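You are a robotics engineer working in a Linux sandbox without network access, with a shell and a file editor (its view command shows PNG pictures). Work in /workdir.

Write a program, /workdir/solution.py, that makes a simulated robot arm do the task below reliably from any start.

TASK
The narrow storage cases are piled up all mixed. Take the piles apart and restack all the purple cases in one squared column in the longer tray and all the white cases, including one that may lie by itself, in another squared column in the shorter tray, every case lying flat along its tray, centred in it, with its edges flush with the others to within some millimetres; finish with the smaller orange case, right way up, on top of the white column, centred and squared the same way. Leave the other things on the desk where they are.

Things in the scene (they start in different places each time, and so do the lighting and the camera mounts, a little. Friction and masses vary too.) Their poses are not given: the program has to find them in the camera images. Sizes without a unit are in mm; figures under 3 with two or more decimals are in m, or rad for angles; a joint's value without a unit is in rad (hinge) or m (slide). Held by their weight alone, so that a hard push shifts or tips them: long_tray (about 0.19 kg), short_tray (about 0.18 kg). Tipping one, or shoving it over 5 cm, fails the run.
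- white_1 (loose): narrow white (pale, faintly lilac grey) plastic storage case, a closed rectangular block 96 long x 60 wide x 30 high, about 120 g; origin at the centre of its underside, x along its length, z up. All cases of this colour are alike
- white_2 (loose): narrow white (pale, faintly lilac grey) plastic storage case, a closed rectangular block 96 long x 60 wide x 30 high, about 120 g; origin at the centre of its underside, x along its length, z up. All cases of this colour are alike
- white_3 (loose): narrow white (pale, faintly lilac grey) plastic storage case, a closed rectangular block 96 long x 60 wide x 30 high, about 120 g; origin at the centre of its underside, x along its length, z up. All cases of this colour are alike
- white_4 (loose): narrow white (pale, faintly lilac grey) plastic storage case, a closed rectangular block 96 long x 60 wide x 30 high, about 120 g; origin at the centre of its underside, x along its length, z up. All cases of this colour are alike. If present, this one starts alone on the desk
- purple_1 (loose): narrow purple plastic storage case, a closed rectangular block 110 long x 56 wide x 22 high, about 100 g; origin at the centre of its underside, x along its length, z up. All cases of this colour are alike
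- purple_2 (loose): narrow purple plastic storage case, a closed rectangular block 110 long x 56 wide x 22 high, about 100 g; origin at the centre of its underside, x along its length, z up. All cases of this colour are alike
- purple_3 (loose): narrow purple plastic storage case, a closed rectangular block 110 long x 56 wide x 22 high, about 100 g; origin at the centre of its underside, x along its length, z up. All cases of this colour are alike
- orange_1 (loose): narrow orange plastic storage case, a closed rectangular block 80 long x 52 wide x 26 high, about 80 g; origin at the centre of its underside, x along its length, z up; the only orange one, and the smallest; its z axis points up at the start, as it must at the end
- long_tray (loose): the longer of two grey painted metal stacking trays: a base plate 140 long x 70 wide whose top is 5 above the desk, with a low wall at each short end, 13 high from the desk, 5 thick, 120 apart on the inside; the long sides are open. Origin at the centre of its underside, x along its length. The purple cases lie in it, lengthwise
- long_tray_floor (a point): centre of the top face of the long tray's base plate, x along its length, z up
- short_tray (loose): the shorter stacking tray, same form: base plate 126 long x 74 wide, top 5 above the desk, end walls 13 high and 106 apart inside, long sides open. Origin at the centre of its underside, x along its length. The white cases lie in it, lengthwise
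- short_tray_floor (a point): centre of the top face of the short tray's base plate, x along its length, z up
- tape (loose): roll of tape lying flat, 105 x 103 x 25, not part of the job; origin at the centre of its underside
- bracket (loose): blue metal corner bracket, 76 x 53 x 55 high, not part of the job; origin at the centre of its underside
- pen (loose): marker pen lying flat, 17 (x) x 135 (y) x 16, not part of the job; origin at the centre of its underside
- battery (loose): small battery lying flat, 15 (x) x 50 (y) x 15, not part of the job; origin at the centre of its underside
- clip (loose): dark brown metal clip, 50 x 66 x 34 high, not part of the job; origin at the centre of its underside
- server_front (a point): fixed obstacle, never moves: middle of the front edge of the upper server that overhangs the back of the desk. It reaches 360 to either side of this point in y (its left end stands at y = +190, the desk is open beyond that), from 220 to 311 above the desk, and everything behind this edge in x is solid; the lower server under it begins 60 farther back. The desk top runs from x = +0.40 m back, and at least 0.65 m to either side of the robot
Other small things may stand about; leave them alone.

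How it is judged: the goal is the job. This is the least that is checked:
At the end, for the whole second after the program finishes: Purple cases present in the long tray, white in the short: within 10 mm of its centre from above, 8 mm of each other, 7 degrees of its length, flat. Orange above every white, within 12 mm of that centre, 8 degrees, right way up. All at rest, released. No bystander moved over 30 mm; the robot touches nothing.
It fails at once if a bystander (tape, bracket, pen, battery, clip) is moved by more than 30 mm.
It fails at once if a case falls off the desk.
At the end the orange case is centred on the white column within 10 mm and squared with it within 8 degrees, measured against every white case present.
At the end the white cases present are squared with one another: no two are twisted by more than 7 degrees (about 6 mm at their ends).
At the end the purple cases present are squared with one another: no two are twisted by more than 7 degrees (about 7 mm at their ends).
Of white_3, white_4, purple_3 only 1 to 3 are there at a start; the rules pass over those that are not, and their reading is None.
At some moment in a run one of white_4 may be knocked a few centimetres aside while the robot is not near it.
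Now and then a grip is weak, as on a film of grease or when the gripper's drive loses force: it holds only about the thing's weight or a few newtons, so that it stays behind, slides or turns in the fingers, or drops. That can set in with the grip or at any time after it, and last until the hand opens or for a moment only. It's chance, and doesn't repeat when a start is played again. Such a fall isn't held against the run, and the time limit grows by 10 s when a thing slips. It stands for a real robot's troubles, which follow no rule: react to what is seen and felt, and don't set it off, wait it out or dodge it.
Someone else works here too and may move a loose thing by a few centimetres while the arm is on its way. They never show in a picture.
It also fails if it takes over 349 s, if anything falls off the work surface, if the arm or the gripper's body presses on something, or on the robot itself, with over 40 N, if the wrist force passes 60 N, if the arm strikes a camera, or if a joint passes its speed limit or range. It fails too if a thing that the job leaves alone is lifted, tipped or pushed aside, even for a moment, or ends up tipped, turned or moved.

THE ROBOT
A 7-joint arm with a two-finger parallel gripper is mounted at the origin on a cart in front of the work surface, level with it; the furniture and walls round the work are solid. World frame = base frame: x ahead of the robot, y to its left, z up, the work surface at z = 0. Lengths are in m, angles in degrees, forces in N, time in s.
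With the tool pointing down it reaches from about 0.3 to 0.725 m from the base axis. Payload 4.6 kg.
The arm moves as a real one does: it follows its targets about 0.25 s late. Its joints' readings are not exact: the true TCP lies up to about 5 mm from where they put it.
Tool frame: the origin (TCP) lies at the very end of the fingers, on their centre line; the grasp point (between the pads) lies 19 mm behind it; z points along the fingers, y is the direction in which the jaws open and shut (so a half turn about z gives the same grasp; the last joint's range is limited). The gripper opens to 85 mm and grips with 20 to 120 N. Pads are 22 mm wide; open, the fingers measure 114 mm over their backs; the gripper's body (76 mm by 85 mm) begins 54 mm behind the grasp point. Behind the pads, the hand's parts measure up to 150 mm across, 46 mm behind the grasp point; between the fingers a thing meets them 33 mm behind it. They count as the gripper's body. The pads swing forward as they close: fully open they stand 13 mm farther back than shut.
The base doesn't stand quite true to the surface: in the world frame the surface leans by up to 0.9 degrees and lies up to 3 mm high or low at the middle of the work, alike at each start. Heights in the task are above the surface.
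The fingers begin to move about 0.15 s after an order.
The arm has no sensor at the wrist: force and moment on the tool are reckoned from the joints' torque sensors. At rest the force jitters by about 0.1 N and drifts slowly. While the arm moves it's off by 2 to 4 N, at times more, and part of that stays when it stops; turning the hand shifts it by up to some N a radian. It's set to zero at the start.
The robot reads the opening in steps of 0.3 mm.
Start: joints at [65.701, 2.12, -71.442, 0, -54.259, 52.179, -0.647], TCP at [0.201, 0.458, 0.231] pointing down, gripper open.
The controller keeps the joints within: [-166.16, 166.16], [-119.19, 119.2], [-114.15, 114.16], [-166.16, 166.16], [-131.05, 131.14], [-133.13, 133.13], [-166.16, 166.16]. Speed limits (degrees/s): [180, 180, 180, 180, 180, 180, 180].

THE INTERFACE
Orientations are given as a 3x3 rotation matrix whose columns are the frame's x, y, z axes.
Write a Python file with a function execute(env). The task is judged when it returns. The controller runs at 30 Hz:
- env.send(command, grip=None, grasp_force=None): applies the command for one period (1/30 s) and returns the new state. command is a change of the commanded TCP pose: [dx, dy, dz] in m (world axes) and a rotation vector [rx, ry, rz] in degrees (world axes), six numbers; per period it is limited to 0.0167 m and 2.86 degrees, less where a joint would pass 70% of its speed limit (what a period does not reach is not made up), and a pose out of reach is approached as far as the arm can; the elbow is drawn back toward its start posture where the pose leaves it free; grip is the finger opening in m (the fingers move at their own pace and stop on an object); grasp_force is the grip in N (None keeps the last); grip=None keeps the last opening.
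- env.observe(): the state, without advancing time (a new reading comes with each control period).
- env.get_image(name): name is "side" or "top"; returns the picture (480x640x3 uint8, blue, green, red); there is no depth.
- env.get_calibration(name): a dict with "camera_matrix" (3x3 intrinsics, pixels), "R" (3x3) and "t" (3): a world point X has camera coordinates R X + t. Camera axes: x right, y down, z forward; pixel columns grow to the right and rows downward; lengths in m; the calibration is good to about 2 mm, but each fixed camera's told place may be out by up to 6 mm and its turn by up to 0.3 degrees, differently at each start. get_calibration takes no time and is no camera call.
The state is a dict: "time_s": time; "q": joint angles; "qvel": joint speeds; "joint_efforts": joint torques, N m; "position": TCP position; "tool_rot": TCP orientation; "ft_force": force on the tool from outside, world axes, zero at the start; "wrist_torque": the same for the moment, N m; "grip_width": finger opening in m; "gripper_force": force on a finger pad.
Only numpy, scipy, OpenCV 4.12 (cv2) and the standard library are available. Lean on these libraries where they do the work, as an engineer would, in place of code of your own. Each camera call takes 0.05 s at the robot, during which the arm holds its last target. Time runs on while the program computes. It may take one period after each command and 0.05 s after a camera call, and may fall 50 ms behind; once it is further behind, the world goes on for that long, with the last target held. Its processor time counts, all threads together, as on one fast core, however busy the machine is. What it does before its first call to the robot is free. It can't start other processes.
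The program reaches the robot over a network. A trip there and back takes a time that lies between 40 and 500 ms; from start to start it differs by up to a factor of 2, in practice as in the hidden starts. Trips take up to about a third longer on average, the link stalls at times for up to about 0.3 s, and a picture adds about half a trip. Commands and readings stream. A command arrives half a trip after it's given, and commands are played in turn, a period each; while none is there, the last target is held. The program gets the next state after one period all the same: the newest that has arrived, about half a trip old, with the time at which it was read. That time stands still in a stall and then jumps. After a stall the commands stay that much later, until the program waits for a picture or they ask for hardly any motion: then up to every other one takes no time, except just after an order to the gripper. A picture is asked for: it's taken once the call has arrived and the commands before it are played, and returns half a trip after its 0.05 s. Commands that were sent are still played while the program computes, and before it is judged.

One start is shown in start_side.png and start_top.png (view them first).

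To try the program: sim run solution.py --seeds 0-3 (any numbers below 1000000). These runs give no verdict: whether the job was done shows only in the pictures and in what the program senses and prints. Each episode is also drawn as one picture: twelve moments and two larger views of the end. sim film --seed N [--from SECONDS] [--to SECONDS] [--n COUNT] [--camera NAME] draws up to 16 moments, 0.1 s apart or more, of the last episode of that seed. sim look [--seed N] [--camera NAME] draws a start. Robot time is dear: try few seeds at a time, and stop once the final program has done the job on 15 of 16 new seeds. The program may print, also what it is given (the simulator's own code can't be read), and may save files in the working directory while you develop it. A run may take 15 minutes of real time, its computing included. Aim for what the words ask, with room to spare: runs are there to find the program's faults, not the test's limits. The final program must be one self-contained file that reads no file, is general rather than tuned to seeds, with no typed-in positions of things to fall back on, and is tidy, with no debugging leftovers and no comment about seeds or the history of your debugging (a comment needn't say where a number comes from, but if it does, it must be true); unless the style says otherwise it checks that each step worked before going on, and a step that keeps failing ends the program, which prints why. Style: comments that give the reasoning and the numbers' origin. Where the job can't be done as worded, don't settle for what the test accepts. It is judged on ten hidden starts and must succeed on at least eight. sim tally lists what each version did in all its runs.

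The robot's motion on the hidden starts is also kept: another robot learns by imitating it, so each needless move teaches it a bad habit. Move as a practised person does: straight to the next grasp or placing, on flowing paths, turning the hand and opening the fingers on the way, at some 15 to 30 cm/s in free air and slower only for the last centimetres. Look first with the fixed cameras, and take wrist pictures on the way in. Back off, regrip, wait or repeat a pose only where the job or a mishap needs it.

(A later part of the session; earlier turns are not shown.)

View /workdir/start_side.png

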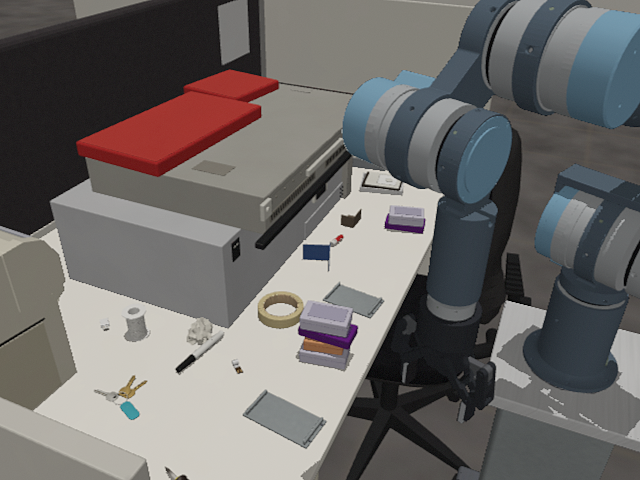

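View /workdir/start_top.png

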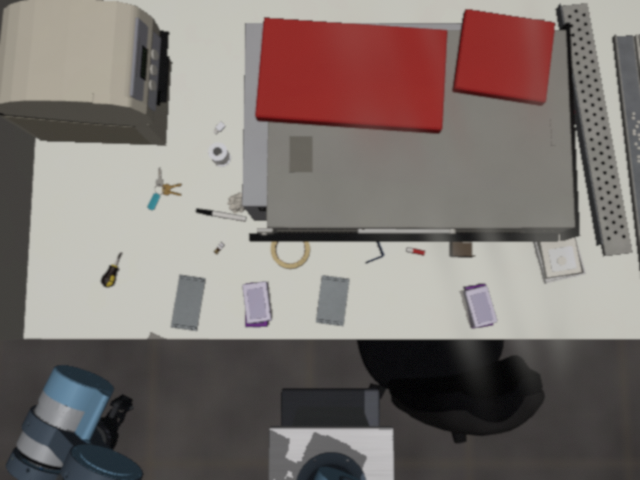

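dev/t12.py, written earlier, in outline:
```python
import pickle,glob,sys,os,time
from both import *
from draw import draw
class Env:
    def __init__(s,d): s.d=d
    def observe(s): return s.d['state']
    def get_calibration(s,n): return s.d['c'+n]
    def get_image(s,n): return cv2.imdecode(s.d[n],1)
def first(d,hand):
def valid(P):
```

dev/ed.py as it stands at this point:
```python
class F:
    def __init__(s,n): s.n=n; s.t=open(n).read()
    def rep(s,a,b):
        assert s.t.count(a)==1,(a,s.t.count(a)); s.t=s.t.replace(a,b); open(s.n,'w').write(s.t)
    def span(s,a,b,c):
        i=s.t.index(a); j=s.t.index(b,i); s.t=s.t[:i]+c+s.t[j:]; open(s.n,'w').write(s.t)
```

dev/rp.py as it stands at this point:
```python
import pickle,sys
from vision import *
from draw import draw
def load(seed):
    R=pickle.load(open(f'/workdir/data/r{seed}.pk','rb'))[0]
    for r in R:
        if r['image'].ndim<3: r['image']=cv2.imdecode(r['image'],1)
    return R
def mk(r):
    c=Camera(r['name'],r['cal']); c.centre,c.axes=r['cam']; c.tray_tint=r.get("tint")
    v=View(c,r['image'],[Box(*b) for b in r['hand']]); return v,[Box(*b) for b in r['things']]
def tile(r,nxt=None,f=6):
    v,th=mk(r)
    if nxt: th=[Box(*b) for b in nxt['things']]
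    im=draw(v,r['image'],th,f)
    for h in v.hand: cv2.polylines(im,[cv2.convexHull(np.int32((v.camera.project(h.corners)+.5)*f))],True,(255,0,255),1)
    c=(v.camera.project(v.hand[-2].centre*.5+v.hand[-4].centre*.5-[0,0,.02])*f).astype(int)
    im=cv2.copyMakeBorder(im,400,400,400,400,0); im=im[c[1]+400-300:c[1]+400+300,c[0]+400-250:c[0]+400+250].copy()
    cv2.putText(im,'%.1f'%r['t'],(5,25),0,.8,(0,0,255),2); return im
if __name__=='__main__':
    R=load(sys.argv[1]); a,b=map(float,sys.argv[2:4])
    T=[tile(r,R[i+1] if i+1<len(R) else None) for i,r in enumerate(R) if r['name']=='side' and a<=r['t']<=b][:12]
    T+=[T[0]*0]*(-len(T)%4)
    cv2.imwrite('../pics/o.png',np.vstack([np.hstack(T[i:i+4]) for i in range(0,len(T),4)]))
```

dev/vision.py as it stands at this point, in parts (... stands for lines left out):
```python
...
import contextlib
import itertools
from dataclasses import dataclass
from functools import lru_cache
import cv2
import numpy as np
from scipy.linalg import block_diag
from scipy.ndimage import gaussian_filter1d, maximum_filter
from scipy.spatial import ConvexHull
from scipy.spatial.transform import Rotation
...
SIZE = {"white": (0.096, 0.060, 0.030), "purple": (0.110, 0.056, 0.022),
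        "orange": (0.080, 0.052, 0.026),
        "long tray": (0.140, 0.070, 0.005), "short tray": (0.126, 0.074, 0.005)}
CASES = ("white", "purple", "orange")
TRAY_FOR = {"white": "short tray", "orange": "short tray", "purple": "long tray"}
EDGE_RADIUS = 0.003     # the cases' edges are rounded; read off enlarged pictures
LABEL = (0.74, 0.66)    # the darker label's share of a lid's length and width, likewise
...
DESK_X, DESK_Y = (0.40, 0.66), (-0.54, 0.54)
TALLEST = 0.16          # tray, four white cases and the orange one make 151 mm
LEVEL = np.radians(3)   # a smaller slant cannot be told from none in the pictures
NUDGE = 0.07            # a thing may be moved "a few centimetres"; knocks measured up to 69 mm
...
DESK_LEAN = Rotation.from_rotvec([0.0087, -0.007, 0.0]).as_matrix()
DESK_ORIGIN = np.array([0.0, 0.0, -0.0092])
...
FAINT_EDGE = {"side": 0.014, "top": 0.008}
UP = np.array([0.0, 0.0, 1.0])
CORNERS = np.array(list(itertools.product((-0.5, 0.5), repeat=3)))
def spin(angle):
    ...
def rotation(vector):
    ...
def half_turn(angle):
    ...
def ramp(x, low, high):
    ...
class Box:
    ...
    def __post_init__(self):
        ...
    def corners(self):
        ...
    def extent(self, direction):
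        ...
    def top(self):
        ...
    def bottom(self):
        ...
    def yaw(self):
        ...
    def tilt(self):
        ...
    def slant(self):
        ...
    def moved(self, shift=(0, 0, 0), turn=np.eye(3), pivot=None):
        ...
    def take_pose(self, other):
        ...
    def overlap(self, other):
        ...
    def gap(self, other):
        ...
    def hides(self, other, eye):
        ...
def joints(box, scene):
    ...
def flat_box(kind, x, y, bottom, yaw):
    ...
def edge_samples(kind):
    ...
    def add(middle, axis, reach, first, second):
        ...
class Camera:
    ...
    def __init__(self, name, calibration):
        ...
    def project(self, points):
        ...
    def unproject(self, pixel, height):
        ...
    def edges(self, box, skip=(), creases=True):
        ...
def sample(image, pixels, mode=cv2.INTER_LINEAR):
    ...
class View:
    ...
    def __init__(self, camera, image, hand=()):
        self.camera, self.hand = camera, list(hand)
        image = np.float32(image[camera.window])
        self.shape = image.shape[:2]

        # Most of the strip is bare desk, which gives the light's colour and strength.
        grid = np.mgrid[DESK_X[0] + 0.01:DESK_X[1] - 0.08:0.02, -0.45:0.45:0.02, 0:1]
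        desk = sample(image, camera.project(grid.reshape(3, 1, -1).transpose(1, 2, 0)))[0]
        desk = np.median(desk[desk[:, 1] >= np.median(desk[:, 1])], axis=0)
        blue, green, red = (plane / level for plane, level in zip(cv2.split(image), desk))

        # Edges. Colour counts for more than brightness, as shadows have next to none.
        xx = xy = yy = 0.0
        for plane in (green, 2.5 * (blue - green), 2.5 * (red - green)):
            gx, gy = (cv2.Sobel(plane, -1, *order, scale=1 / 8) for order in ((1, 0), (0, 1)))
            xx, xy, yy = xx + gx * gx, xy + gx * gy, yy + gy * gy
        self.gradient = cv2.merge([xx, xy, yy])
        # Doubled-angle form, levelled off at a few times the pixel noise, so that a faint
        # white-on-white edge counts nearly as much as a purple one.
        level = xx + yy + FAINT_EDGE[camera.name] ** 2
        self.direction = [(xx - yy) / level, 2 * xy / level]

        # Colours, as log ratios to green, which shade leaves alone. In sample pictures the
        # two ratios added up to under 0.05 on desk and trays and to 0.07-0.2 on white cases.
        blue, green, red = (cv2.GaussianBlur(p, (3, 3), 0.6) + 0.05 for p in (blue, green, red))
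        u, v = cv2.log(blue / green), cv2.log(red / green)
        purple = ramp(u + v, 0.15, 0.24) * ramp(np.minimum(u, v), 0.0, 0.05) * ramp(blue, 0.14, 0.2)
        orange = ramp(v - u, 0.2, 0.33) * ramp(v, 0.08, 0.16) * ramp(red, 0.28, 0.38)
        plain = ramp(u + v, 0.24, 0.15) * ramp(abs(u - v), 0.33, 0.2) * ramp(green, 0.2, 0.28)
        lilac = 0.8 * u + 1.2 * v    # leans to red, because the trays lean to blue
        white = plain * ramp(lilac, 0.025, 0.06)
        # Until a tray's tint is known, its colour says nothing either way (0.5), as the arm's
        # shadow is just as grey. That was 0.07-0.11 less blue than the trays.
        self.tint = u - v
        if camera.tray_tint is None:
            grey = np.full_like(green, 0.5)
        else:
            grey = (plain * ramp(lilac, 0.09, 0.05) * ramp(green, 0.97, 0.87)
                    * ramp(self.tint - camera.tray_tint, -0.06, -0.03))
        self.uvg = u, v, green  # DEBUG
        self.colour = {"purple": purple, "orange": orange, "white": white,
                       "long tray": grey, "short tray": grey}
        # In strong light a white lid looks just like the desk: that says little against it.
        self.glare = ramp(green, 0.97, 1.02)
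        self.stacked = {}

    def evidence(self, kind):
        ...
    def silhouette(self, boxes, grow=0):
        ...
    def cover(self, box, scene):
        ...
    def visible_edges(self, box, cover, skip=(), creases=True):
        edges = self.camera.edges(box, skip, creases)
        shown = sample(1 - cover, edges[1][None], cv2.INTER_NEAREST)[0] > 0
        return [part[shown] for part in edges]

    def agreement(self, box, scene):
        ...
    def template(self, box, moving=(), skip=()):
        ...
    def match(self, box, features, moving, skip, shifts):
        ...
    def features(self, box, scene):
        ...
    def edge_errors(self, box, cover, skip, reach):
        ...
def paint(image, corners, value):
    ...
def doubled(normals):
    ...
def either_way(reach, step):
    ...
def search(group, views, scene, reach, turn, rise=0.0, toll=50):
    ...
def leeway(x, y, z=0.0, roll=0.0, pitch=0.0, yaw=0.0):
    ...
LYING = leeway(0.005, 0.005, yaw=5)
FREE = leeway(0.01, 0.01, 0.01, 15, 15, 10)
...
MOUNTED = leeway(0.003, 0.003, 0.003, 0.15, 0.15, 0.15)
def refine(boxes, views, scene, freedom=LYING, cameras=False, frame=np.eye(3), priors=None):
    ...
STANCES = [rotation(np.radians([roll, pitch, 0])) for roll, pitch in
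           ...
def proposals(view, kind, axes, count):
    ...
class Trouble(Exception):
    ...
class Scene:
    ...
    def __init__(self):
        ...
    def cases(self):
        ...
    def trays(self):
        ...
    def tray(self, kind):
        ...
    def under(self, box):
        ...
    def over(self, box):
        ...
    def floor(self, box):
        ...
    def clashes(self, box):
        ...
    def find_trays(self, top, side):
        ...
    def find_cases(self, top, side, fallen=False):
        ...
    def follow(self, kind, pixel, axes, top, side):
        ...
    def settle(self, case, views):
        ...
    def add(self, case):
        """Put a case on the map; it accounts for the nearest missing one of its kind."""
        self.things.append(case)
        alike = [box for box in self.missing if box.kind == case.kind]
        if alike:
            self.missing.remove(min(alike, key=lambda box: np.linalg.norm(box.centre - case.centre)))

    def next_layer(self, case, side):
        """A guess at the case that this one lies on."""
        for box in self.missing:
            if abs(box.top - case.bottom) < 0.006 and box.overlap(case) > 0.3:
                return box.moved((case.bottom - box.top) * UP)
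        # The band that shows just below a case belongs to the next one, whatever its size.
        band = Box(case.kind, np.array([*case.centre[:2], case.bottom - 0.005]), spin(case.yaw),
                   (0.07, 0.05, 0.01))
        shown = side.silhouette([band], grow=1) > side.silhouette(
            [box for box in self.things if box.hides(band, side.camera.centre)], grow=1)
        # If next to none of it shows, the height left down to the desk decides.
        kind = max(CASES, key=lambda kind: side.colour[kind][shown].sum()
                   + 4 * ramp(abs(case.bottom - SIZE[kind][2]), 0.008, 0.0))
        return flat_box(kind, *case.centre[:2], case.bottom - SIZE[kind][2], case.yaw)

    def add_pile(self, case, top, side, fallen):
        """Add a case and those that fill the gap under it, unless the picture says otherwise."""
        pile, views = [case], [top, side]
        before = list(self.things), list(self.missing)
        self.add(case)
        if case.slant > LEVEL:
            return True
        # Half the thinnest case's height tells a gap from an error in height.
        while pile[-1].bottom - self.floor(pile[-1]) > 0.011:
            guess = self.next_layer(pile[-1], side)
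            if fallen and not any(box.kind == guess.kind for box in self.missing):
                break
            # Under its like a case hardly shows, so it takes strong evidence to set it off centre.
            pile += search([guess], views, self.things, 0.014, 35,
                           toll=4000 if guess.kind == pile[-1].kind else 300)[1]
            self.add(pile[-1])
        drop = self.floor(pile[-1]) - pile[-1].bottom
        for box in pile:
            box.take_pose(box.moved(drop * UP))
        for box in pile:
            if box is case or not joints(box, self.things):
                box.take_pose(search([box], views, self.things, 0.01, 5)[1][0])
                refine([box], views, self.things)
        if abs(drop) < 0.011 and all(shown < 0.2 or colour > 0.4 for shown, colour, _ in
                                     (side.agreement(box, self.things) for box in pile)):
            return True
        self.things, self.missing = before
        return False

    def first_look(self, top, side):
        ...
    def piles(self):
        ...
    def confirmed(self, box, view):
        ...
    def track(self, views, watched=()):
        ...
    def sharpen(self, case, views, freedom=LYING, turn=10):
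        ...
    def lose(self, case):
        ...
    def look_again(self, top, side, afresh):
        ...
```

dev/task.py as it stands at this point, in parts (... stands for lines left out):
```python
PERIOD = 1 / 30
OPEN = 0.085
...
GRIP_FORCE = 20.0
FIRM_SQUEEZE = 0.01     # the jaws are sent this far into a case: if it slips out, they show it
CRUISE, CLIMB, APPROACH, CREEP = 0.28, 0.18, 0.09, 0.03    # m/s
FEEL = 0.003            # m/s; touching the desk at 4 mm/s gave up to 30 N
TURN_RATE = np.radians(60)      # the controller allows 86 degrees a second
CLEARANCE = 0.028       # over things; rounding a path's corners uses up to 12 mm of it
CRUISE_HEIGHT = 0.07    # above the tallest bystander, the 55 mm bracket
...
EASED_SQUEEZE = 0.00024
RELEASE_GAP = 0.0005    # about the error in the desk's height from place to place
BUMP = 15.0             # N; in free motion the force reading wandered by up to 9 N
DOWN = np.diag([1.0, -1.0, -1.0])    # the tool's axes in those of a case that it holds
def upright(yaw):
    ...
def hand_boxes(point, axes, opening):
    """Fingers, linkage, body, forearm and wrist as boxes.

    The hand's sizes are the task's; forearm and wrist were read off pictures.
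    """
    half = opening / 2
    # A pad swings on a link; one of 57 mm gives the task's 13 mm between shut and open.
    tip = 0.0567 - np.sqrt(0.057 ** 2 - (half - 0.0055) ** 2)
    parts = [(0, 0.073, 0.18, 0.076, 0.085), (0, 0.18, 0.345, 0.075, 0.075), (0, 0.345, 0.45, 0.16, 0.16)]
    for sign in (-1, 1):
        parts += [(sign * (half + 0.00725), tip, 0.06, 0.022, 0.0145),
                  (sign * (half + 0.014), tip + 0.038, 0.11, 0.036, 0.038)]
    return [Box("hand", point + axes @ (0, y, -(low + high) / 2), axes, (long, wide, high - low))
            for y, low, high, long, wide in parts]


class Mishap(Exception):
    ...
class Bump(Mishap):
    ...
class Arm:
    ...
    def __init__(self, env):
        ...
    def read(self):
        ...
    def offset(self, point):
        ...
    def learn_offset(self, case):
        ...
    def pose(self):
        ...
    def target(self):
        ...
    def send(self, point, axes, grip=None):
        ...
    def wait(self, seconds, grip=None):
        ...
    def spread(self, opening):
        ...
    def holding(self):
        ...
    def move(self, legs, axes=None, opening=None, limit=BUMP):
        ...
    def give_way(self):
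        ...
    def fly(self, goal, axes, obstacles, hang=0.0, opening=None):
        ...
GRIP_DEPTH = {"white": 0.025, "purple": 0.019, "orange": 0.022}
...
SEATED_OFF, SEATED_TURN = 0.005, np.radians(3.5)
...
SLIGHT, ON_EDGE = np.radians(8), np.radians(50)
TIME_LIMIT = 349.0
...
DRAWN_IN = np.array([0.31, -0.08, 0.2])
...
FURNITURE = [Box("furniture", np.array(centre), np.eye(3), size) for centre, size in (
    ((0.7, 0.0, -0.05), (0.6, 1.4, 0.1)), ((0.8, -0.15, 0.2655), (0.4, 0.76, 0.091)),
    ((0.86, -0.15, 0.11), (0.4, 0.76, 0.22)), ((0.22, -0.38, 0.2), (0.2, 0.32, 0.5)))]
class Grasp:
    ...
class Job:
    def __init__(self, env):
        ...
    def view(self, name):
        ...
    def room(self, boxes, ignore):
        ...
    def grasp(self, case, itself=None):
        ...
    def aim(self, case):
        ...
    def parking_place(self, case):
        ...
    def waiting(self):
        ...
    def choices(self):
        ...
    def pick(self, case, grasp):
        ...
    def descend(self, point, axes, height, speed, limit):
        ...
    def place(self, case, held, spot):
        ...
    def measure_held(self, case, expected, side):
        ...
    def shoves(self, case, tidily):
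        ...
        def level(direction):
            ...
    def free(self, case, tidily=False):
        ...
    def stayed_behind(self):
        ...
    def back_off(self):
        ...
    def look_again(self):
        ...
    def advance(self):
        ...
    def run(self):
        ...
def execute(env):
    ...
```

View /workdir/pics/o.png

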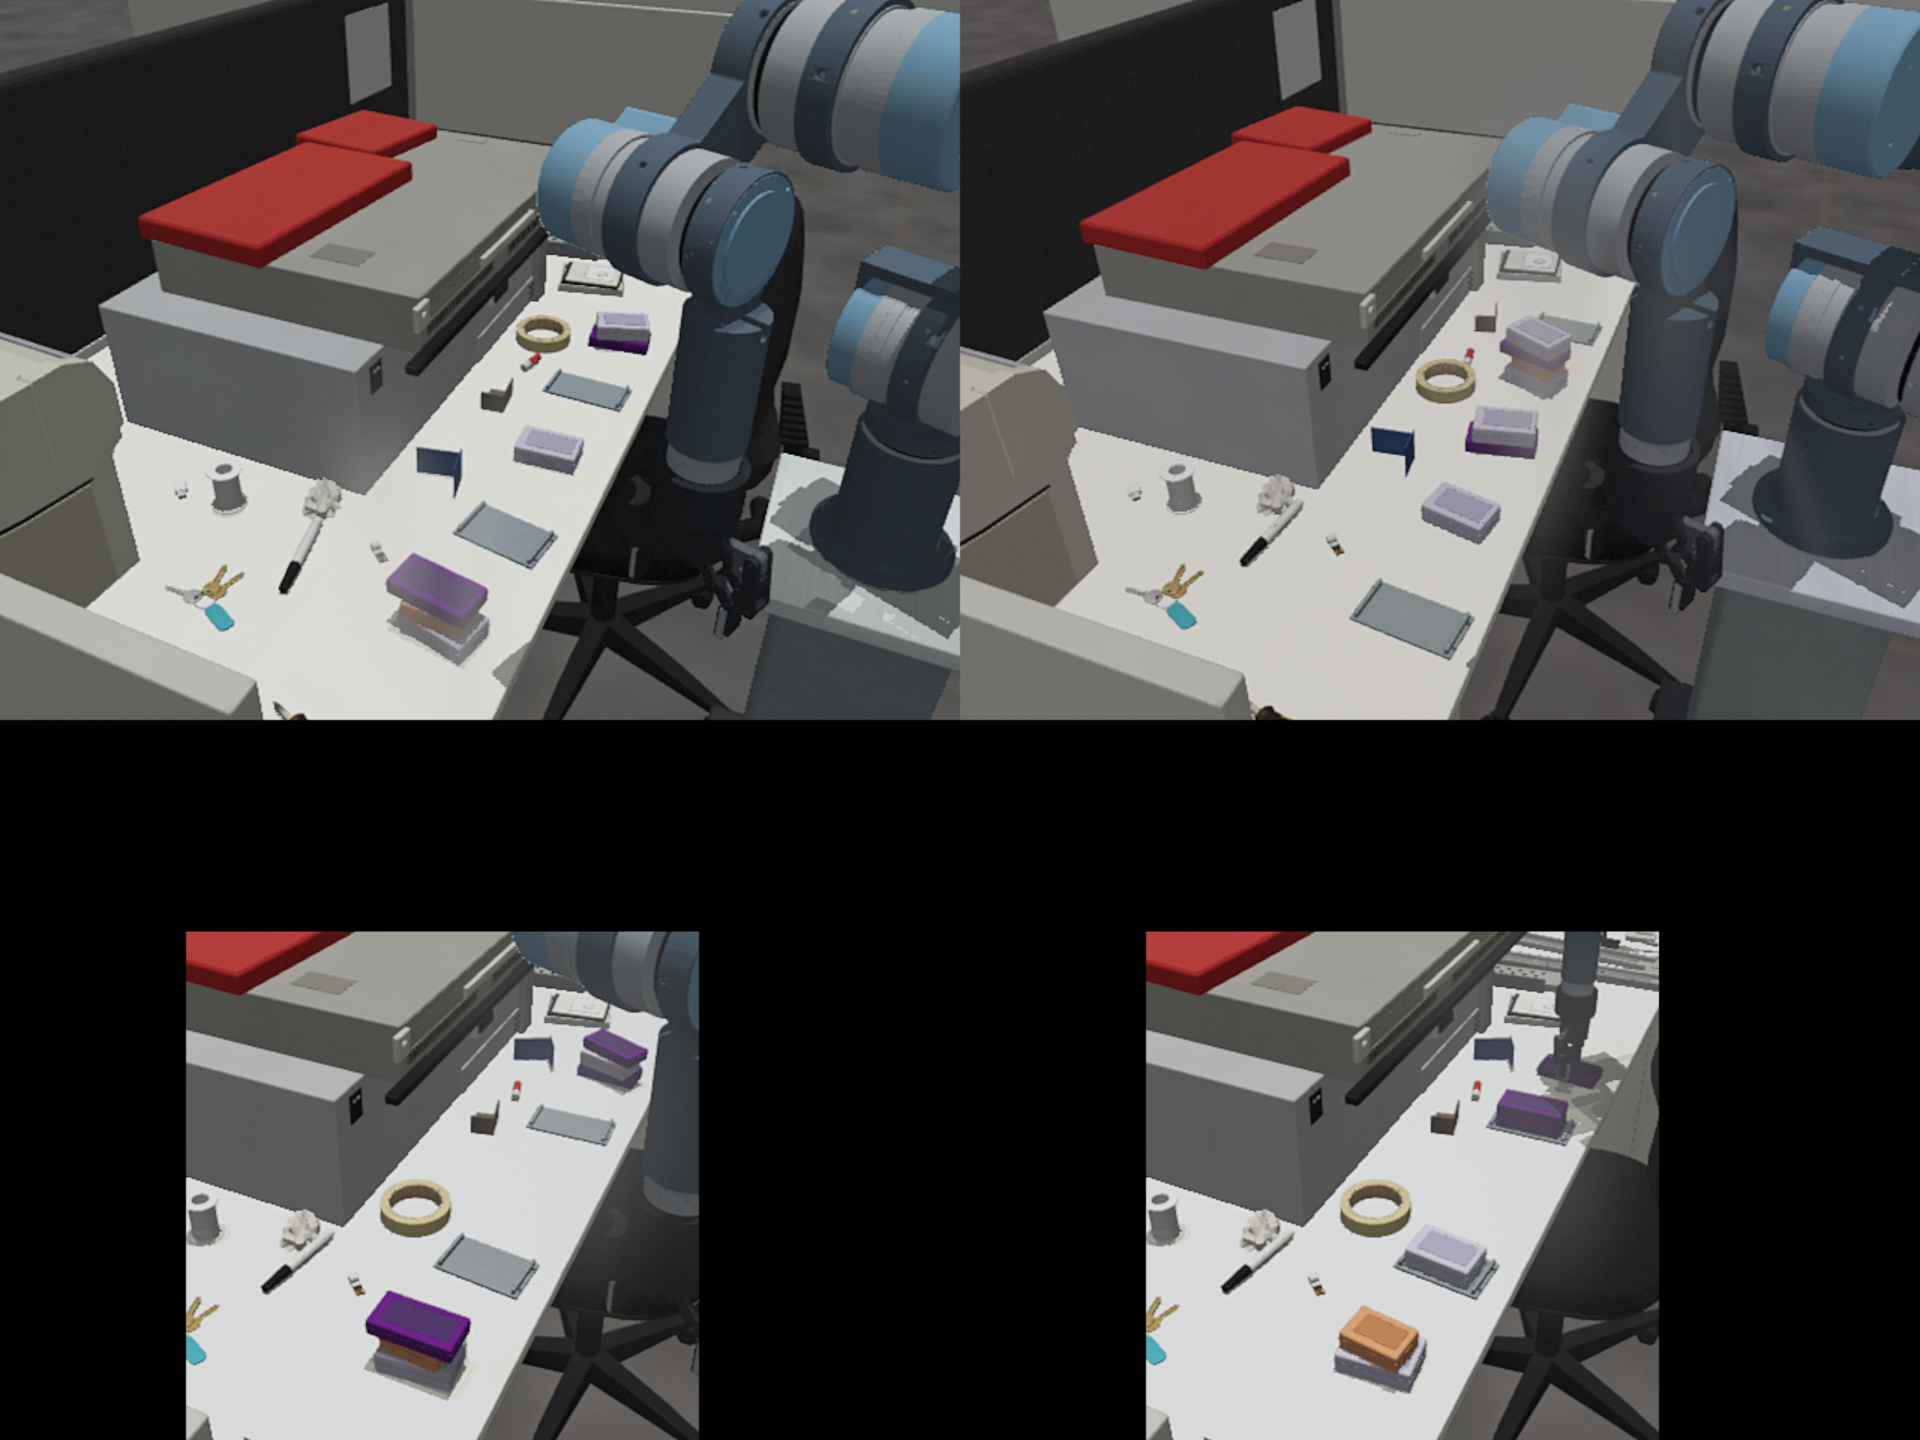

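```bash
cd /workdir/dev; python - <<'E'
from t12 import *
T=[]
for i in (104,11,93):
    d=pickle.load(open(FILES[i],'rb')); e=Env(d); a=Arm(e); c=Camera('side',d['cside']); p,ax=a.pose
    c.matrix=np.array(d['cside']['camera_matrix']); im=cv2.resize(e.get_image('side'),None,fx=3,fy=3)
    for b in hand_boxes(p,ax,.085): cv2.polylines(im,[cv2.convexHull(np.int32(3*c.project(b.corners)+1))],True,(255,0,255),1)
    for low,L,W,col in ((.375,.14,.14,(0,255,0)),(.39,.16,.16,(0,255,255))):
        b=Box('hand',p+ax@(0,0,-(low+.46)/2),ax,(L,W,.46-low)); cv2.polylines(im,[cv2.convexHull(np.int32(3*c.project(b.corners)+1))],True,col,1)
    T.append(im[200:900,1000:1650])
cv2.imwrite('../pics/o.png',np.hstack(T)); print(p,ax.round(2))
E
```

View /workdir/pics/o.png

```text
[0.2  0.46 0.23] [[ 0.4   0.92 -0.01]
 [ 0.92 -0.4  -0.01]
 [-0.01 -0.   -1.  ]]
```

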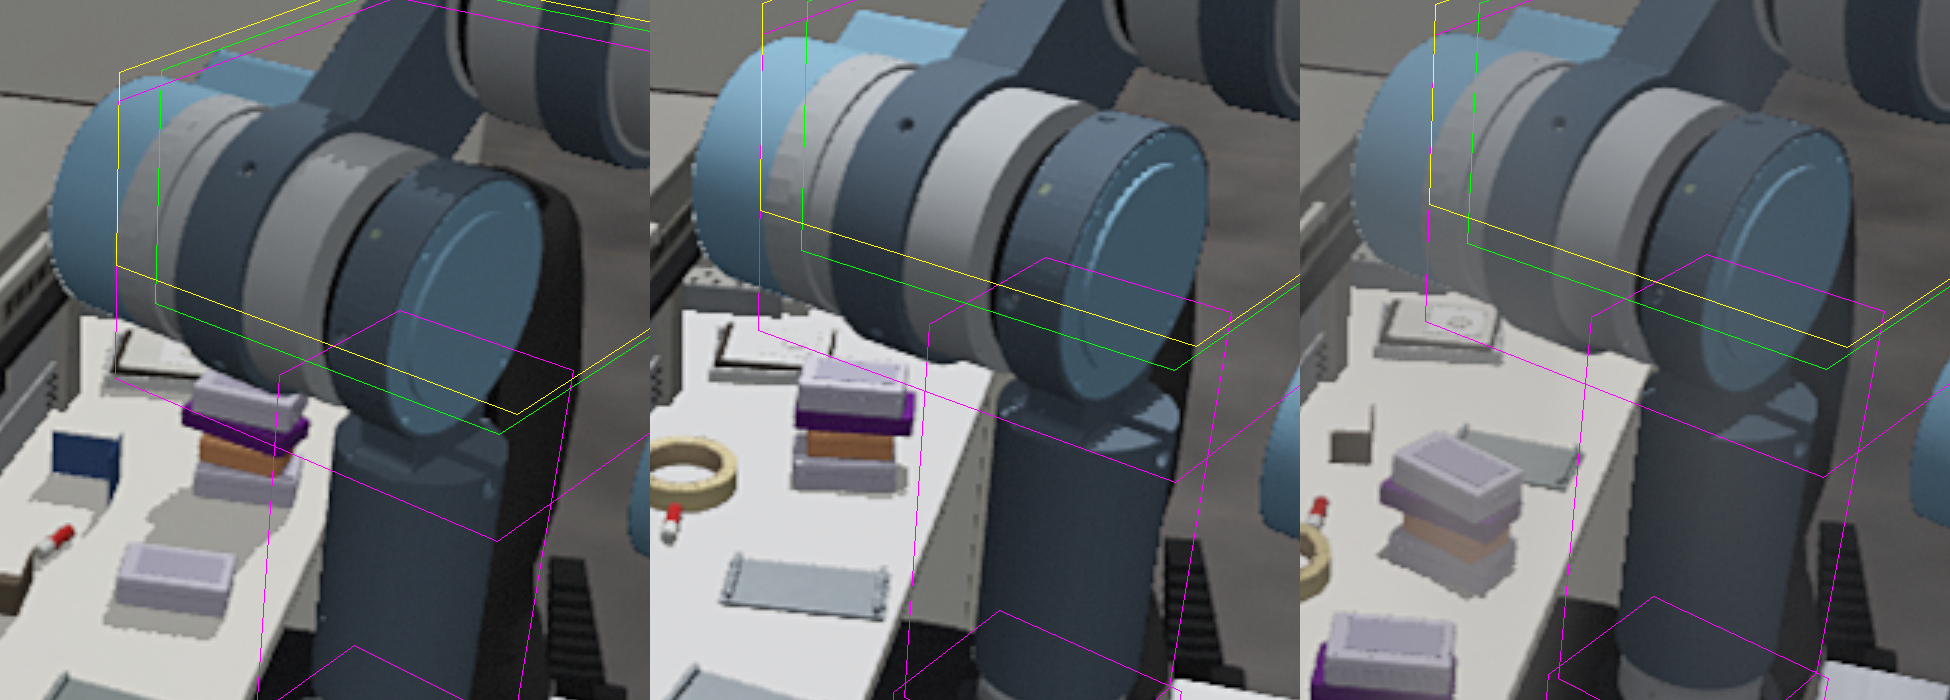

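```bash
cd /workdir/dev; cp vision.py vision_v2.py; cp task.py task_v2.py; python - <<'E'
from ed import F
v=F('vision.py'); t=F('task.py')
v.span("    def next_layer(self","    def add_pile(",'''    def next_layer(self, case, kinds, views):
        """The case that this one lies on: of all the kinds, the one that fits best."""
        fits = []
        for kind in kinds:
            guess = flat_box(kind, *case.centre[:2], case.bottom - SIZE[kind][2], case.yaw)
            for box in self.missing:
                if box.kind == kind and abs(box.top - case.bottom) < 0.006 and box.overlap(case) > 0.3:
                    guess = box.moved((case.bottom - box.top) * UP)
            # Under its like a case hardly shows, so it takes strong evidence to set it off centre.
            score, (fit,), _ = search([guess], views, self.things, 0.014, 35,
                                      toll=4000 if kind == case.kind else 300)
            # If next to none of it shows, the height left down to the desk decides.
            fits.append((score + 10 * ramp(abs(fit.bottom), 0.008, 0.0), fit))
        return max(fits, key=lambda fit: fit[0])[1]

''')
v.span("        while pile[-1].bottom - self.floor","            self.add(pile[-1])","""        while pile[-1].bottom - self.floor(pile[-1]) > 0.011:
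            kinds = {box.kind for box in self.missing} if fallen else CASES
            if not kinds:
                break
            pile.append(self.next_layer(pile[-1], kinds, views))
""")
v.rep("""        drop = self.floor(pile[-1]) - pile[-1].bottom
""","""        drop = self.floor(pile[-1]) - pile[-1].bottom
        self.drops = {**getattr(self, "drops", {}), case: drop}  # DEBUG
""")
v.rep("""        orange = ramp(v - u, 0.2, 0.33) * ramp(v, 0.08, 0.16) * ramp(red, 0.28, 0.38)
        plain = ramp(u + v, 0.24, 0.15) * ramp(abs(u - v), 0.33, 0.2) * ramp(green, 0.2, 0.28)
""","""        # A smudge on the lens pales a colour but keeps its hue, which is enough to know orange by.
        orange = (ramp(v - u, 0.07, 0.13) * ramp(v, 0.04, 0.07) * ramp(v + 0.5 * u, 0.0, 0.04)
                  * ramp(red, 0.28, 0.38))
        plain = (ramp(u + v, 0.24, 0.15) * ramp(abs(u - v), 0.33, 0.2) * ramp(green, 0.2, 0.28)
                 * (1 - orange))
""")
t.rep("(0, 0.18, 0.345, 0.075, 0.075), (0, 0.345, 0.45, 0.16, 0.16)]","(0, 0.18, 0.36, 0.06, 0.06), (0, 0.36, 0.45, 0.15, 0.15)]")
E
cat vision.py task.py > both.py
cat > t17.py <<'E'
from t12 import *
from rp import load
def one(i):
    d=pickle.load(open(FILES[i],'rb')); t=time.process_time()
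    try: s,top,side=first(d,'all')
    except Trouble as t: return i,False,str(t)
    t=time.process_time()-t
    P=[''.join(b.kind[0] for b in p) for p in s.piles()]
    D=[round(1e3*s.drops[p[-1]]) for p in s.piles() if p[-1] in s.drops]
    ag=np.array([side.agreement(b,s.things) for b in s.cases]); ag=ag[ag[:,0]>.1].min(0)
    desk=side.silhouette([Box('d',np.array([.47,0,0]),np.eye(3),(.13,.9,.001))])>side.silhouette(s.cases+side.hand,grow=3)
    return i,valid(P),P,D,ag,round(float(side.colour['orange'][desk].sum())),round(t,1)
if __name__=='__main__':
    from multiprocessing import Pool
    R=Pool(4).map(one,range(len(FILES)))
    for r in R:
        if not r[1] or max(map(abs,r[3]))>3 or r[4][1]<.55 or r[4][2]<.5 or r[5]>30: print(*r)
    print(sum(r[1] for r in R),len(R),np.mean([r[-1] for r in R if r[1]]), sum('w' in r[2] for r in R))
E
python t17.py
```

```text
multiprocessing.pool.RemoteTraceback: 
"""
Traceback (most recent call last):
  File "/workdir/dev/t17.py", line 5, in one
    try: s,top,side=first(d,'all')
                    ~~~~~^^^^^^^^^
  File "/workdir/dev/t12.py", line 14, in first
    s=Scene(); s.first_look(top,side); return s,top,side
               ~~~~~~~~~~~~^^^^^^^^^^
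  File "/workdir/dev/both.py", line 699, in first_look
    refine(self.things, [top, side], self.things, cameras=True)
    ~~~~~~^^^^^^^^^^^^^^^^^^^^^^^^^^^^^^^^^^^^^^^^^^^^^^^^^^^^^
  File "/workdir/dev/both.py", line 475, in refine
    points, gains, errors, weights = view.edge_errors(box, cover, joints(box, scene), reach)
                                     ~~~~~~~~~~~~~~~~^^^^^^^^^^^^^^^^^^^^^^^^^^^^^^^^^^^^^^^
  File "/workdir/dev/both.py", line 382, in edge_errors
    points, pixels, normals, weights = self.visible_edges(box, cover, skip)
                                       ~~~~~~~~~~~~~~~~~~^^^^^^^^^^^^^^^^^^
  File "/workdir/dev/both.py", line 317, in visible_edges
    shown = sample(1 - cover, edges[1][None], cv2.INTER_NEAREST)[0] > 0
            ~~~~~~^^^^^^^^^^^^^^^^^^^^^^^^^^^^^^^^^^^^^^^^^^^^^^
  File "/workdir/dev/both.py", line 244, in sample
    return cv2.remap(image, np.float32(pixels), None, mode)
           ~~~~~~~~~^^^^^^^^^^^^^^^^^^^^^^^^^^^^^^^^^^^^^^^
cv2.error: OpenCV(4.12.0) /io/opencv/modules/imgproc/src/imgwarp.cpp:1703: error: (-215:Assertion failed) !_map1.empty() in function 'remap'

"""

The above exception was the direct cause of the following exception:

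Traceback (most recent call last):
  File "/workdir/dev/t17.py", line 15, in <module>
    R=Pool(4).map(one,range(len(FILES)))
cv2.error: OpenCV(4.12.0) /io/opencv/modules/imgproc/src/imgwarp.cpp:1703: error: (-215:Assertion failed) !_map1.empty() in function 'remap'
```

```bash
cd /workdir/dev; python - <<'E'
from ed import F
v=F('vision.py')
v.rep("""        edges = self.camera.edges(box, skip, creases)
        shown""","""        edges = self.camera.edges(box, skip, creases)
        if not len(edges[0]):
            return edges
        shown""")
E
cat vision.py task.py > both.py; python t17.py
```

```text
1 False ['l', 's', 'pwp', 'pwp'] [-1, -7] [0.11 0.   0.42] 0 1.6
2 False ['l', 's', 'pw', 'wwpw'] [-2, 2] [0.36 0.42 0.55] 0 2.0
3 True ['l', 's', 'wopw', 'pwp'] [6, -1] [0.3  0.76 0.87] 0 1.2
4 False ['l', 's', 'pwp'] [1] [0.25 0.74 0.9 ] 195 1.5
9 False ['l', 's', 'pwp', 'owpw'] [-1, -4] [0.36 0.61 0.84] 0 2.0
11 False ['l', 's', 'pwp', 'w', 'pw'] [-1, -1, -2] [0.32 0.66 0.8 ] 135 2.9
12 False ['l', 's', 'pwp', 'w', 'wwpw'] [-1, 1, 2] [0.25 0.44 0.55] 0 1.9
13 False ['l', 's', 'owp', 'pwp', 'w'] [-1, -1, -1] [0.34 0.64 0.86] 0 1.2
14 False ['l', 's', 'pwp', 'owpw'] [-1, -2] [0.25 0.61 0.81] 0 1.3
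15 False ['l', 's', 'pw'] [-2] [0.41 0.78 0.91] 317 1.3
18 False ['l', 's', 'w', 'pwp', 'pwp'] [-3, -3, -3] [0.35 0.57 0.65] 0 1.7
20 True ['l', 's', 'pwp', 'wopw'] [-1, -4] [0.25 0.75 0.71] 0 1.1
21 False ['l', 's', 'pwp', 'w', 'wwpw'] [-1, 1, 4] [0.33 0.37 0.5 ] 0 1.9
25 False ['l', 's', 'pwp', 'wwp'] [-3, 5] [0.3  0.41 0.33] 0 1.7
26 False ['l', 's', 'pw'] [0] [0.4  0.77 0.92] 198 1.2
27 True ['l', 's', 'w', 'wopw', 'pw'] [-3, -4, 2] [0.34 0.77 0.79] 0 1.2
28 False ['l', 's', 'pwp', 'w', 'owpw'] [-3, 3, -4] [0.3  0.6  0.86] 0 1.9
29 True ['l', 's', 'pwp', 'wopw', 'w'] [1, -4, -3] [0.29 0.79 0.85] 0 1.3
30 False ['l', 's', 'pwp', 'w', 'pwop'] [-1, -3, 8] [0.1  0.   0.49] 0 2.6
31 False ['l', 's', 'owpw', 'w', 'pwp'] [0, -1, 1] [0.38 0.63 0.87] 0 1.3
33 False ['l', 's', 'owpw', 'pwp'] [-2, -3] [0.35 0.63 0.85] 0 1.3
35 False ['l', 's', 'owpw', 'pw'] [0, 0] [0.26 0.59 0.85] 0 1.1
37 False ['l', 's', 'w', 'pwp'] [1, 1] [0.39 0.79 0.86] 188 1.7
39 False ['l', 's', 'w', 'pwp', 'pwpw'] [-3, -1, -6] [0.11 0.   0.59] 0 2.6
40 True ['l', 's', 'wopw', 'pw', 'w'] [-4, 0, -1] [0.25 0.77 0.88] 0 1.2
42 False ['l', 's', 'pwp', 'w', 'wwpw'] [4, -3, 4] [0.36 0.44 0.55] 0 1.9
43 False ['l', 's', 'owp', 'pwp', 'w'] [-3, -3, -3] [0.34 0.69 0.84] 0 1.2
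45 False ['l', 's', 'pw', 'w', 'wwpw'] [-4, 1, 2] [0.36 0.41 0.55] 0 1.6
46 False ['l', 's', 'pw', 'wwp'] [-4, 1] [0.38 0.41 0.41] 0 2.6
48 False ['l', 's', 'pw', 'w', 'wwp'] [0, -1, 1] [0.32 0.5  0.55] 0 1.7
50 False ['l', 's', 'pwp', 'w'] [-1, 1] [0.31 0.83 0.89] 282 1.7
52 False ['l', 's', 'owpw', 'pwp'] [-4, -3] [0.32 0.65 0.8 ] 0 1.2
53 False ['l', 's', 'pwp', 'pwpw'] [-3, 5] [0.19 0.   0.26] 0 2.5
54 False ['l', 's', 'pwp', 'w', 'wwpw'] [-3, 1, 2] [0.31 0.43 0.55] 0 2.0
56 False ['l', 's', 'wwpw', 'pwp', 'w'] [2, 1, -1] [0.33 0.44 0.42] 0 1.3
59 False ['l', 's', 'w', 'pw'] [-1, -2] [0.44 0.74 0.93] 224 1.3
63 False ['l', 's', 'pwp', 'wwpw'] [-1, 4] [0.33 0.42 0.55] 0 1.8
65 True ['l', 's', 'pwp', 'wopw', 'w'] [-3, -4, -3] [0.21 0.75 0.87] 0 1.3
67 True ['l', 's', 'pw', 'wopw'] [-6, 4] [0.43 0.73 0.84] 0 1.1
68 False ['l', 's', 'w', 'pwp', 'wwpw'] [-1, -3, 0] [0.34 0.47 0.55] 0 1.4
70 False ['l', 's', 'wwp', 'w', 'pw'] [1, 1, -4] [0.33 0.45 0.55] 0 1.1
71 False ['l', 's', 'w', 'pwp', 'wwp'] [-1, -3, 5] [0.35 0.42 0.55] 0 1.7
72 False ['l', 's', 'pwp', 'pwpw'] [-1, -6] [0.31 0.61 0.88] 0 1.9
74 False ['l', 's', 'pwp'] [-1] [0.27 0.82 0.92] 203 1.3
75 True ['l', 's', 'wop', 'w', 'pw'] [-1, -1, -2] [0.27 0.47 0.9 ] 0 1.1
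76 True ['l', 's', 'pw', 'wopw'] [-6, -2] [0.34 0.63 0.57] 0 1.1
77 False ['l', 's', 'owp', 'w', 'pw'] [1, 1, -2] [0.39 0.66 0.83] 0 1.1
79 False ['l', 's', 'owp', 'pw', 'w'] [-1, 2, -3] [0.31 0.66 0.89] 0 1.0
80 True ['l', 's', 'wopw', 'pwp', 'w'] [-4, -1, -3] [0.23 0.77 0.88] 0 1.3
81 False ['l', 's', 'pwp', 'w', 'wwp'] [-3, -1, 1] [0.25 0.42 0.51] 0 1.6
83 True ['l', 's', 'wopw', 'pwp', 'w'] [-4, -3, 5] [0.28 0.65 0.81] 0 1.3
84 False ['l', 's', 'pwp', 'w', 'owp'] [-3, 1, -1] [0.43 0.62 0.32] 0 1.7
87 False ['l', 's', 'owp', 'w', 'pw'] [-1, -3, 0] [0.41 0.6  0.89] 0 1.0
88 False ['l', 's', 'pwp'] [-1] [0.26 0.74 0.93] 259 1.6
90 False ['l', 's', 'owpw', 'pw'] [0, 3] [0.31 0.63 0.85] 0 1.1
91 True ['l', 's', 'wopw', 'pw'] [-4, 3] [0.28 0.78 0.89] 0 1.1
93 False ['l', 's', 'w', 'pw'] [1, -2] [0.37 0.75 0.89] 208 1.2
94 True ['l', 's', 'wopw', 'pwp'] [-2, -1] [0.25 0.71 0.49] 0 1.2
95 False ['l', 's', 'pwp', 'w', 'wwpw'] [-3, -1, 4] [0.29 0.46 0.55] 0 1.3
96 True ['l', 's', 'pwp', 'wopw'] [-1, -4] [0.27 0.71 0.72] 0 1.2
97 False ['l', 's', 'w', 'pwp'] [-1, -1] [0.33 0.75 0.8 ] 238 1.5
98 True ['l', 's', 'wopw', 'pw'] [-2, -4] [0.25 0.64 0.86] 0 1.1
99 True ['l', 's', 'wopw', 'pwp', 'w'] [-4, -1, -5] [0.26 0.77 0.93] 0 1.4
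100 False ['l', 's', 'owp', 'w', 'pwp'] [-3, -3, -1] [0.42 0.7  0.84] 0 1.2
102 False ['l', 's', 'pwp', 'pwpw'] [-3, 5] [0.19 0.   0.28] 0 2.3
103 False ['l', 's', 'pw', 'w', 'wwpw'] [3, -1, 4] [0.28 0.45 0.46] 0 1.8
104 False ['l', 's', 'pwp', 'w'] [-1, 3] [0.31 0.84 0.91] 170 1.2
105 True ['l', 's', 'wopw', 'pw', 'w'] [0, -6, -1] [0.29 0.71 0.9 ] 0 1.2
106 True ['l', 's', 'pwp', 'wopw', 'w'] [-5, -4, -1] [0.27 0.73 0.72] 0 1.4
107 True ['l', 's', 'pwp', 'wopw'] [-3, 9] [0.3  0.81 0.91] 0 2.0
108 True ['l', 's', 'wopw', 'pwp', 'w'] [-4, -1, -1] [0.28 0.76 0.9 ] 0 1.3
109 False ['l', 's', 'w', 'pw', 'owp'] [-3, -2, 8] [0.41 0.62 0.88] 0 2.1
111 False ['l', 's', 'pwp'] [1] [0.3  0.66 0.66] 297 1.2
112 False ['l', 's', 'w', 'wwp', 'pw'] [-1, 1, 0] [0.36 0.47 0.55] 0 1.1
115 False ['l', 's', 'w', 'pw'] [-1, -2] [0.38 0.83 0.92] 260 2.1
116 False ['l', 's', 'owpw', 'pwp', 'w'] [0, -1, -1] [0.25 0.64 0.81] 0 1.3
117 False ['l', 's', 'owpw', 'w', 'pw'] [-2, -3, -2] [0.26 0.68 0.87] 0 1.3
118 False ['l', 's', 'pwp'] [-3] [0.41 0.82 0.68] 232 1.6
123 True ['l', 's', 'w', 'wop', 'pwp'] [-3, -5, 1] [0.31 0.79 0.9 ] 0 1.2
126 False ['l', 's', 'w', 'pw'] [-3, 3] [0.36 0.7  0.88] 213 1.9
128 False ['l', 's', 'pwp', 'w'] [-1, 3] [0.29 0.56 0.63] 278 1.3
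129 False ['l', 's', 'owp', 'pwp'] [-3, -3] [0.38 0.58 0.85] 0 1.1
130 True ['l', 's', 'pw', 'wopw'] [-4, 0] [0.28 0.83 0.84] 0 1.1
131 False ['l', 's', 'pw'] [-4] [0.29 0.78 0.9 ] 259 1.3
133 False ['l', 's', 'pwp', 'w', 'wwp'] [-5, -1, 1] [0.38 0.37 0.55] 0 1.6
134 True ['l', 's', 'wopw', 'pw'] [-4, 5] [0.32 0.76 0.84] 0 1.2
135 True ['l', 's', 'w', 'wop', 'pw'] [-5, -3, 3] [0.43 0.74 0.91] 0 1.1
136 False ['l', 's', 'pwp', 'w'] [-3, -5] [0.39 0.57 0.59] 298 1.6
137 False ['l', 's', 'owp', 'pw', 'w'] [-1, 0, -3] [0.46 0.45 0.37] 0 1.2
138 False ['l', 's', 'w', 'pwp', 'pwopw'] [-1, -3, 9] [0.13 0.   0.36] 0 4.0
74 140 1.212162162162162 89
```

```bash
cd /workdir/dev; python - <<'E'
from ed import F
v=F('vision.py'); old=open('vision_v2.py').read()
def sec(t,a,b): i=t.index(a); return t[i:t.index(b,i)]
v.span("    def next_layer(self","    def add_pile(",sec(old,"    def next_layer(self","    def add_pile("))
v.span("        while pile[-1].bottom - self.floor","            self.add(pile[-1])",sec(old,"        while pile[-1].bottom - self.floor","            self.add(pile[-1])"))
v.span("        # The band that shows just below","        return flat_box(kind, *case.centre[:2], case.bottom - SIZE[kind][2], case.yaw)","""        # A band just below the case belongs to the next one, if it is smaller than any case.
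        # Seen from steeply above that may be hidden, and a band of the case's own size must do.
        cover = side.silhouette([box for box in self.things
                                 if box is case or box.hides(case, side.camera.centre)], grow=1)
        middle = np.r_[case.centre[:2], case.bottom - 0.005]
        narrow, wide = (side.silhouette([Box(case.kind, middle, spin(case.yaw), (*size, 0.01))], grow=1) > cover
                        for size in ((0.07, 0.05), case.size[:2]))
        # If neither shows, the height left down to the desk decides.
        kind = max(CASES, key=lambda kind: (side.colour[kind] * (narrow + 0.1 * wide)).sum()
                   + ramp(abs(case.bottom - SIZE[kind][2]), 0.008, 0.0))
""")
E
cat vision.py task.py > both.py; python t17.py | awk '/False/ || NF<6 || 1' | grep -vE 'True' ; python t17.py | grep True | awk '{print}' | head -50
```

```text
93 False ['l', 's', 'w', 'pw'] [1, -2] [0.37 0.75 0.89] 208 1.0
139 140 0.989928057553957 89
3 True ['l', 's', 'wopw', 'pwp'] [6, -1] [0.3  0.76 0.87] 0 1.0
9 True ['l', 's', 'wopw', 'pwp'] [-4, -1] [0.23 0.78 0.85] 0 1.0
20 True ['l', 's', 'pwp', 'wopw'] [-1, -4] [0.25 0.75 0.71] 0 0.9
27 True ['l', 's', 'w', 'wopw', 'pw'] [-3, -4, 2] [0.34 0.77 0.79] 0 1.0
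28 True ['l', 's', 'pwp', 'wopw', 'w'] [-3, -4, 3] [0.26 0.75 0.86] 0 1.1
29 True ['l', 's', 'pwp', 'wopw', 'w'] [1, -4, -3] [0.29 0.79 0.85] 0 1.1
40 True ['l', 's', 'wopw', 'pw', 'w'] [-4, 0, -1] [0.25 0.77 0.88] 0 1.0
42 True ['l', 's', 'wopw', 'pwp', 'w'] [0, 4, 1] [0.3  0.79 0.87] 0 1.1
45 True ['l', 's', 'pw', 'wopw', 'w'] [-4, -2, 1] [0.35 0.79 0.89] 0 0.9
46 True ['l', 's', 'pw', 'wopw'] [-4, -2] [0.38 0.81 0.9 ] 0 0.9
52 True ['l', 's', 'wopw', 'pwp'] [-4, -3] [0.2  0.77 0.88] 0 1.0
65 True ['l', 's', 'pwp', 'wopw', 'w'] [-3, -4, -3] [0.21 0.75 0.87] 0 1.0
67 True ['l', 's', 'pw', 'wopw'] [-6, 4] [0.43 0.73 0.84] 0 0.9
68 True ['l', 's', 'w', 'pwp', 'wopw'] [-1, -3, -4] [0.33 0.64 0.83] 0 1.2
70 True ['l', 's', 'wop', 'w', 'pw'] [-3, 1, -4] [0.27 0.82 0.93] 0 0.9
75 True ['l', 's', 'wop', 'w', 'pw'] [-1, -1, -2] [0.27 0.47 0.9 ] 0 1.0
76 True ['l', 's', 'pw', 'wopw'] [-6, -2] [0.34 0.63 0.57] 0 1.0
80 True ['l', 's', 'wopw', 'pwp', 'w'] [-4, -1, -3] [0.23 0.77 0.88] 0 1.1
83 True ['l', 's', 'wopw', 'pwp', 'w'] [-4, -3, 5] [0.28 0.65 0.81] 0 1.1
91 True ['l', 's', 'wopw', 'pw'] [-4, 3] [0.28 0.78 0.89] 0 0.9
94 True ['l', 's', 'wopw', 'pwp'] [-2, -1] [0.25 0.71 0.49] 0 1.1
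96 True ['l', 's', 'pwp', 'wopw'] [-1, -4] [0.27 0.71 0.72] 0 1.1
98 True ['l', 's', 'wopw', 'pw'] [-2, -4] [0.25 0.64 0.86] 0 1.0
99 True ['l', 's', 'wopw', 'pwp', 'w'] [-4, -1, -5] [0.26 0.77 0.93] 0 1.1
105 True ['l', 's', 'wopw', 'pw', 'w'] [0, -6, -1] [0.29 0.71 0.9 ] 0 1.0
106 True ['l', 's', 'pwp', 'wopw', 'w'] [-5, -4, -1] [0.27 0.73 0.72] 0 1.2
108 True ['l', 's', 'wopw', 'pwp', 'w'] [-4, -1, -1] [0.28 0.76 0.9 ] 0 1.1
123 True ['l', 's', 'w', 'wop', 'pwp'] [-3, -5, 1] [0.31 0.79 0.9 ] 0 1.0
130 True ['l', 's', 'pw', 'wopw'] [-4, 0] [0.28 0.83 0.84] 0 1.0
131 True ['l', 's', 'pw', 'wopw'] [-4, -2] [0.29 0.77 0.9 ] 0 0.9
133 True ['l', 's', 'pwp', 'wop', 'w'] [-5, -3, -1] [0.38 0.76 0.87] 0 1.0
134 True ['l', 's', 'wopw', 'pw'] [-4, 5] [0.32 0.76 0.84] 0 1.0
135 True ['l', 's', 'w', 'wop', 'pw'] [-5, -3, 3] [0.43 0.74 0.91] 0 1.0
136 True ['l', 's', 'pwp', 'w', 'wopw'] [-3, -5, 2] [0.25 0.78 0.89] 0 1.1
137 True ['l', 's', 'wop', 'pw', 'w'] [-1, 0, -3] [0.21 0.53 0.87] 0 1.1
```

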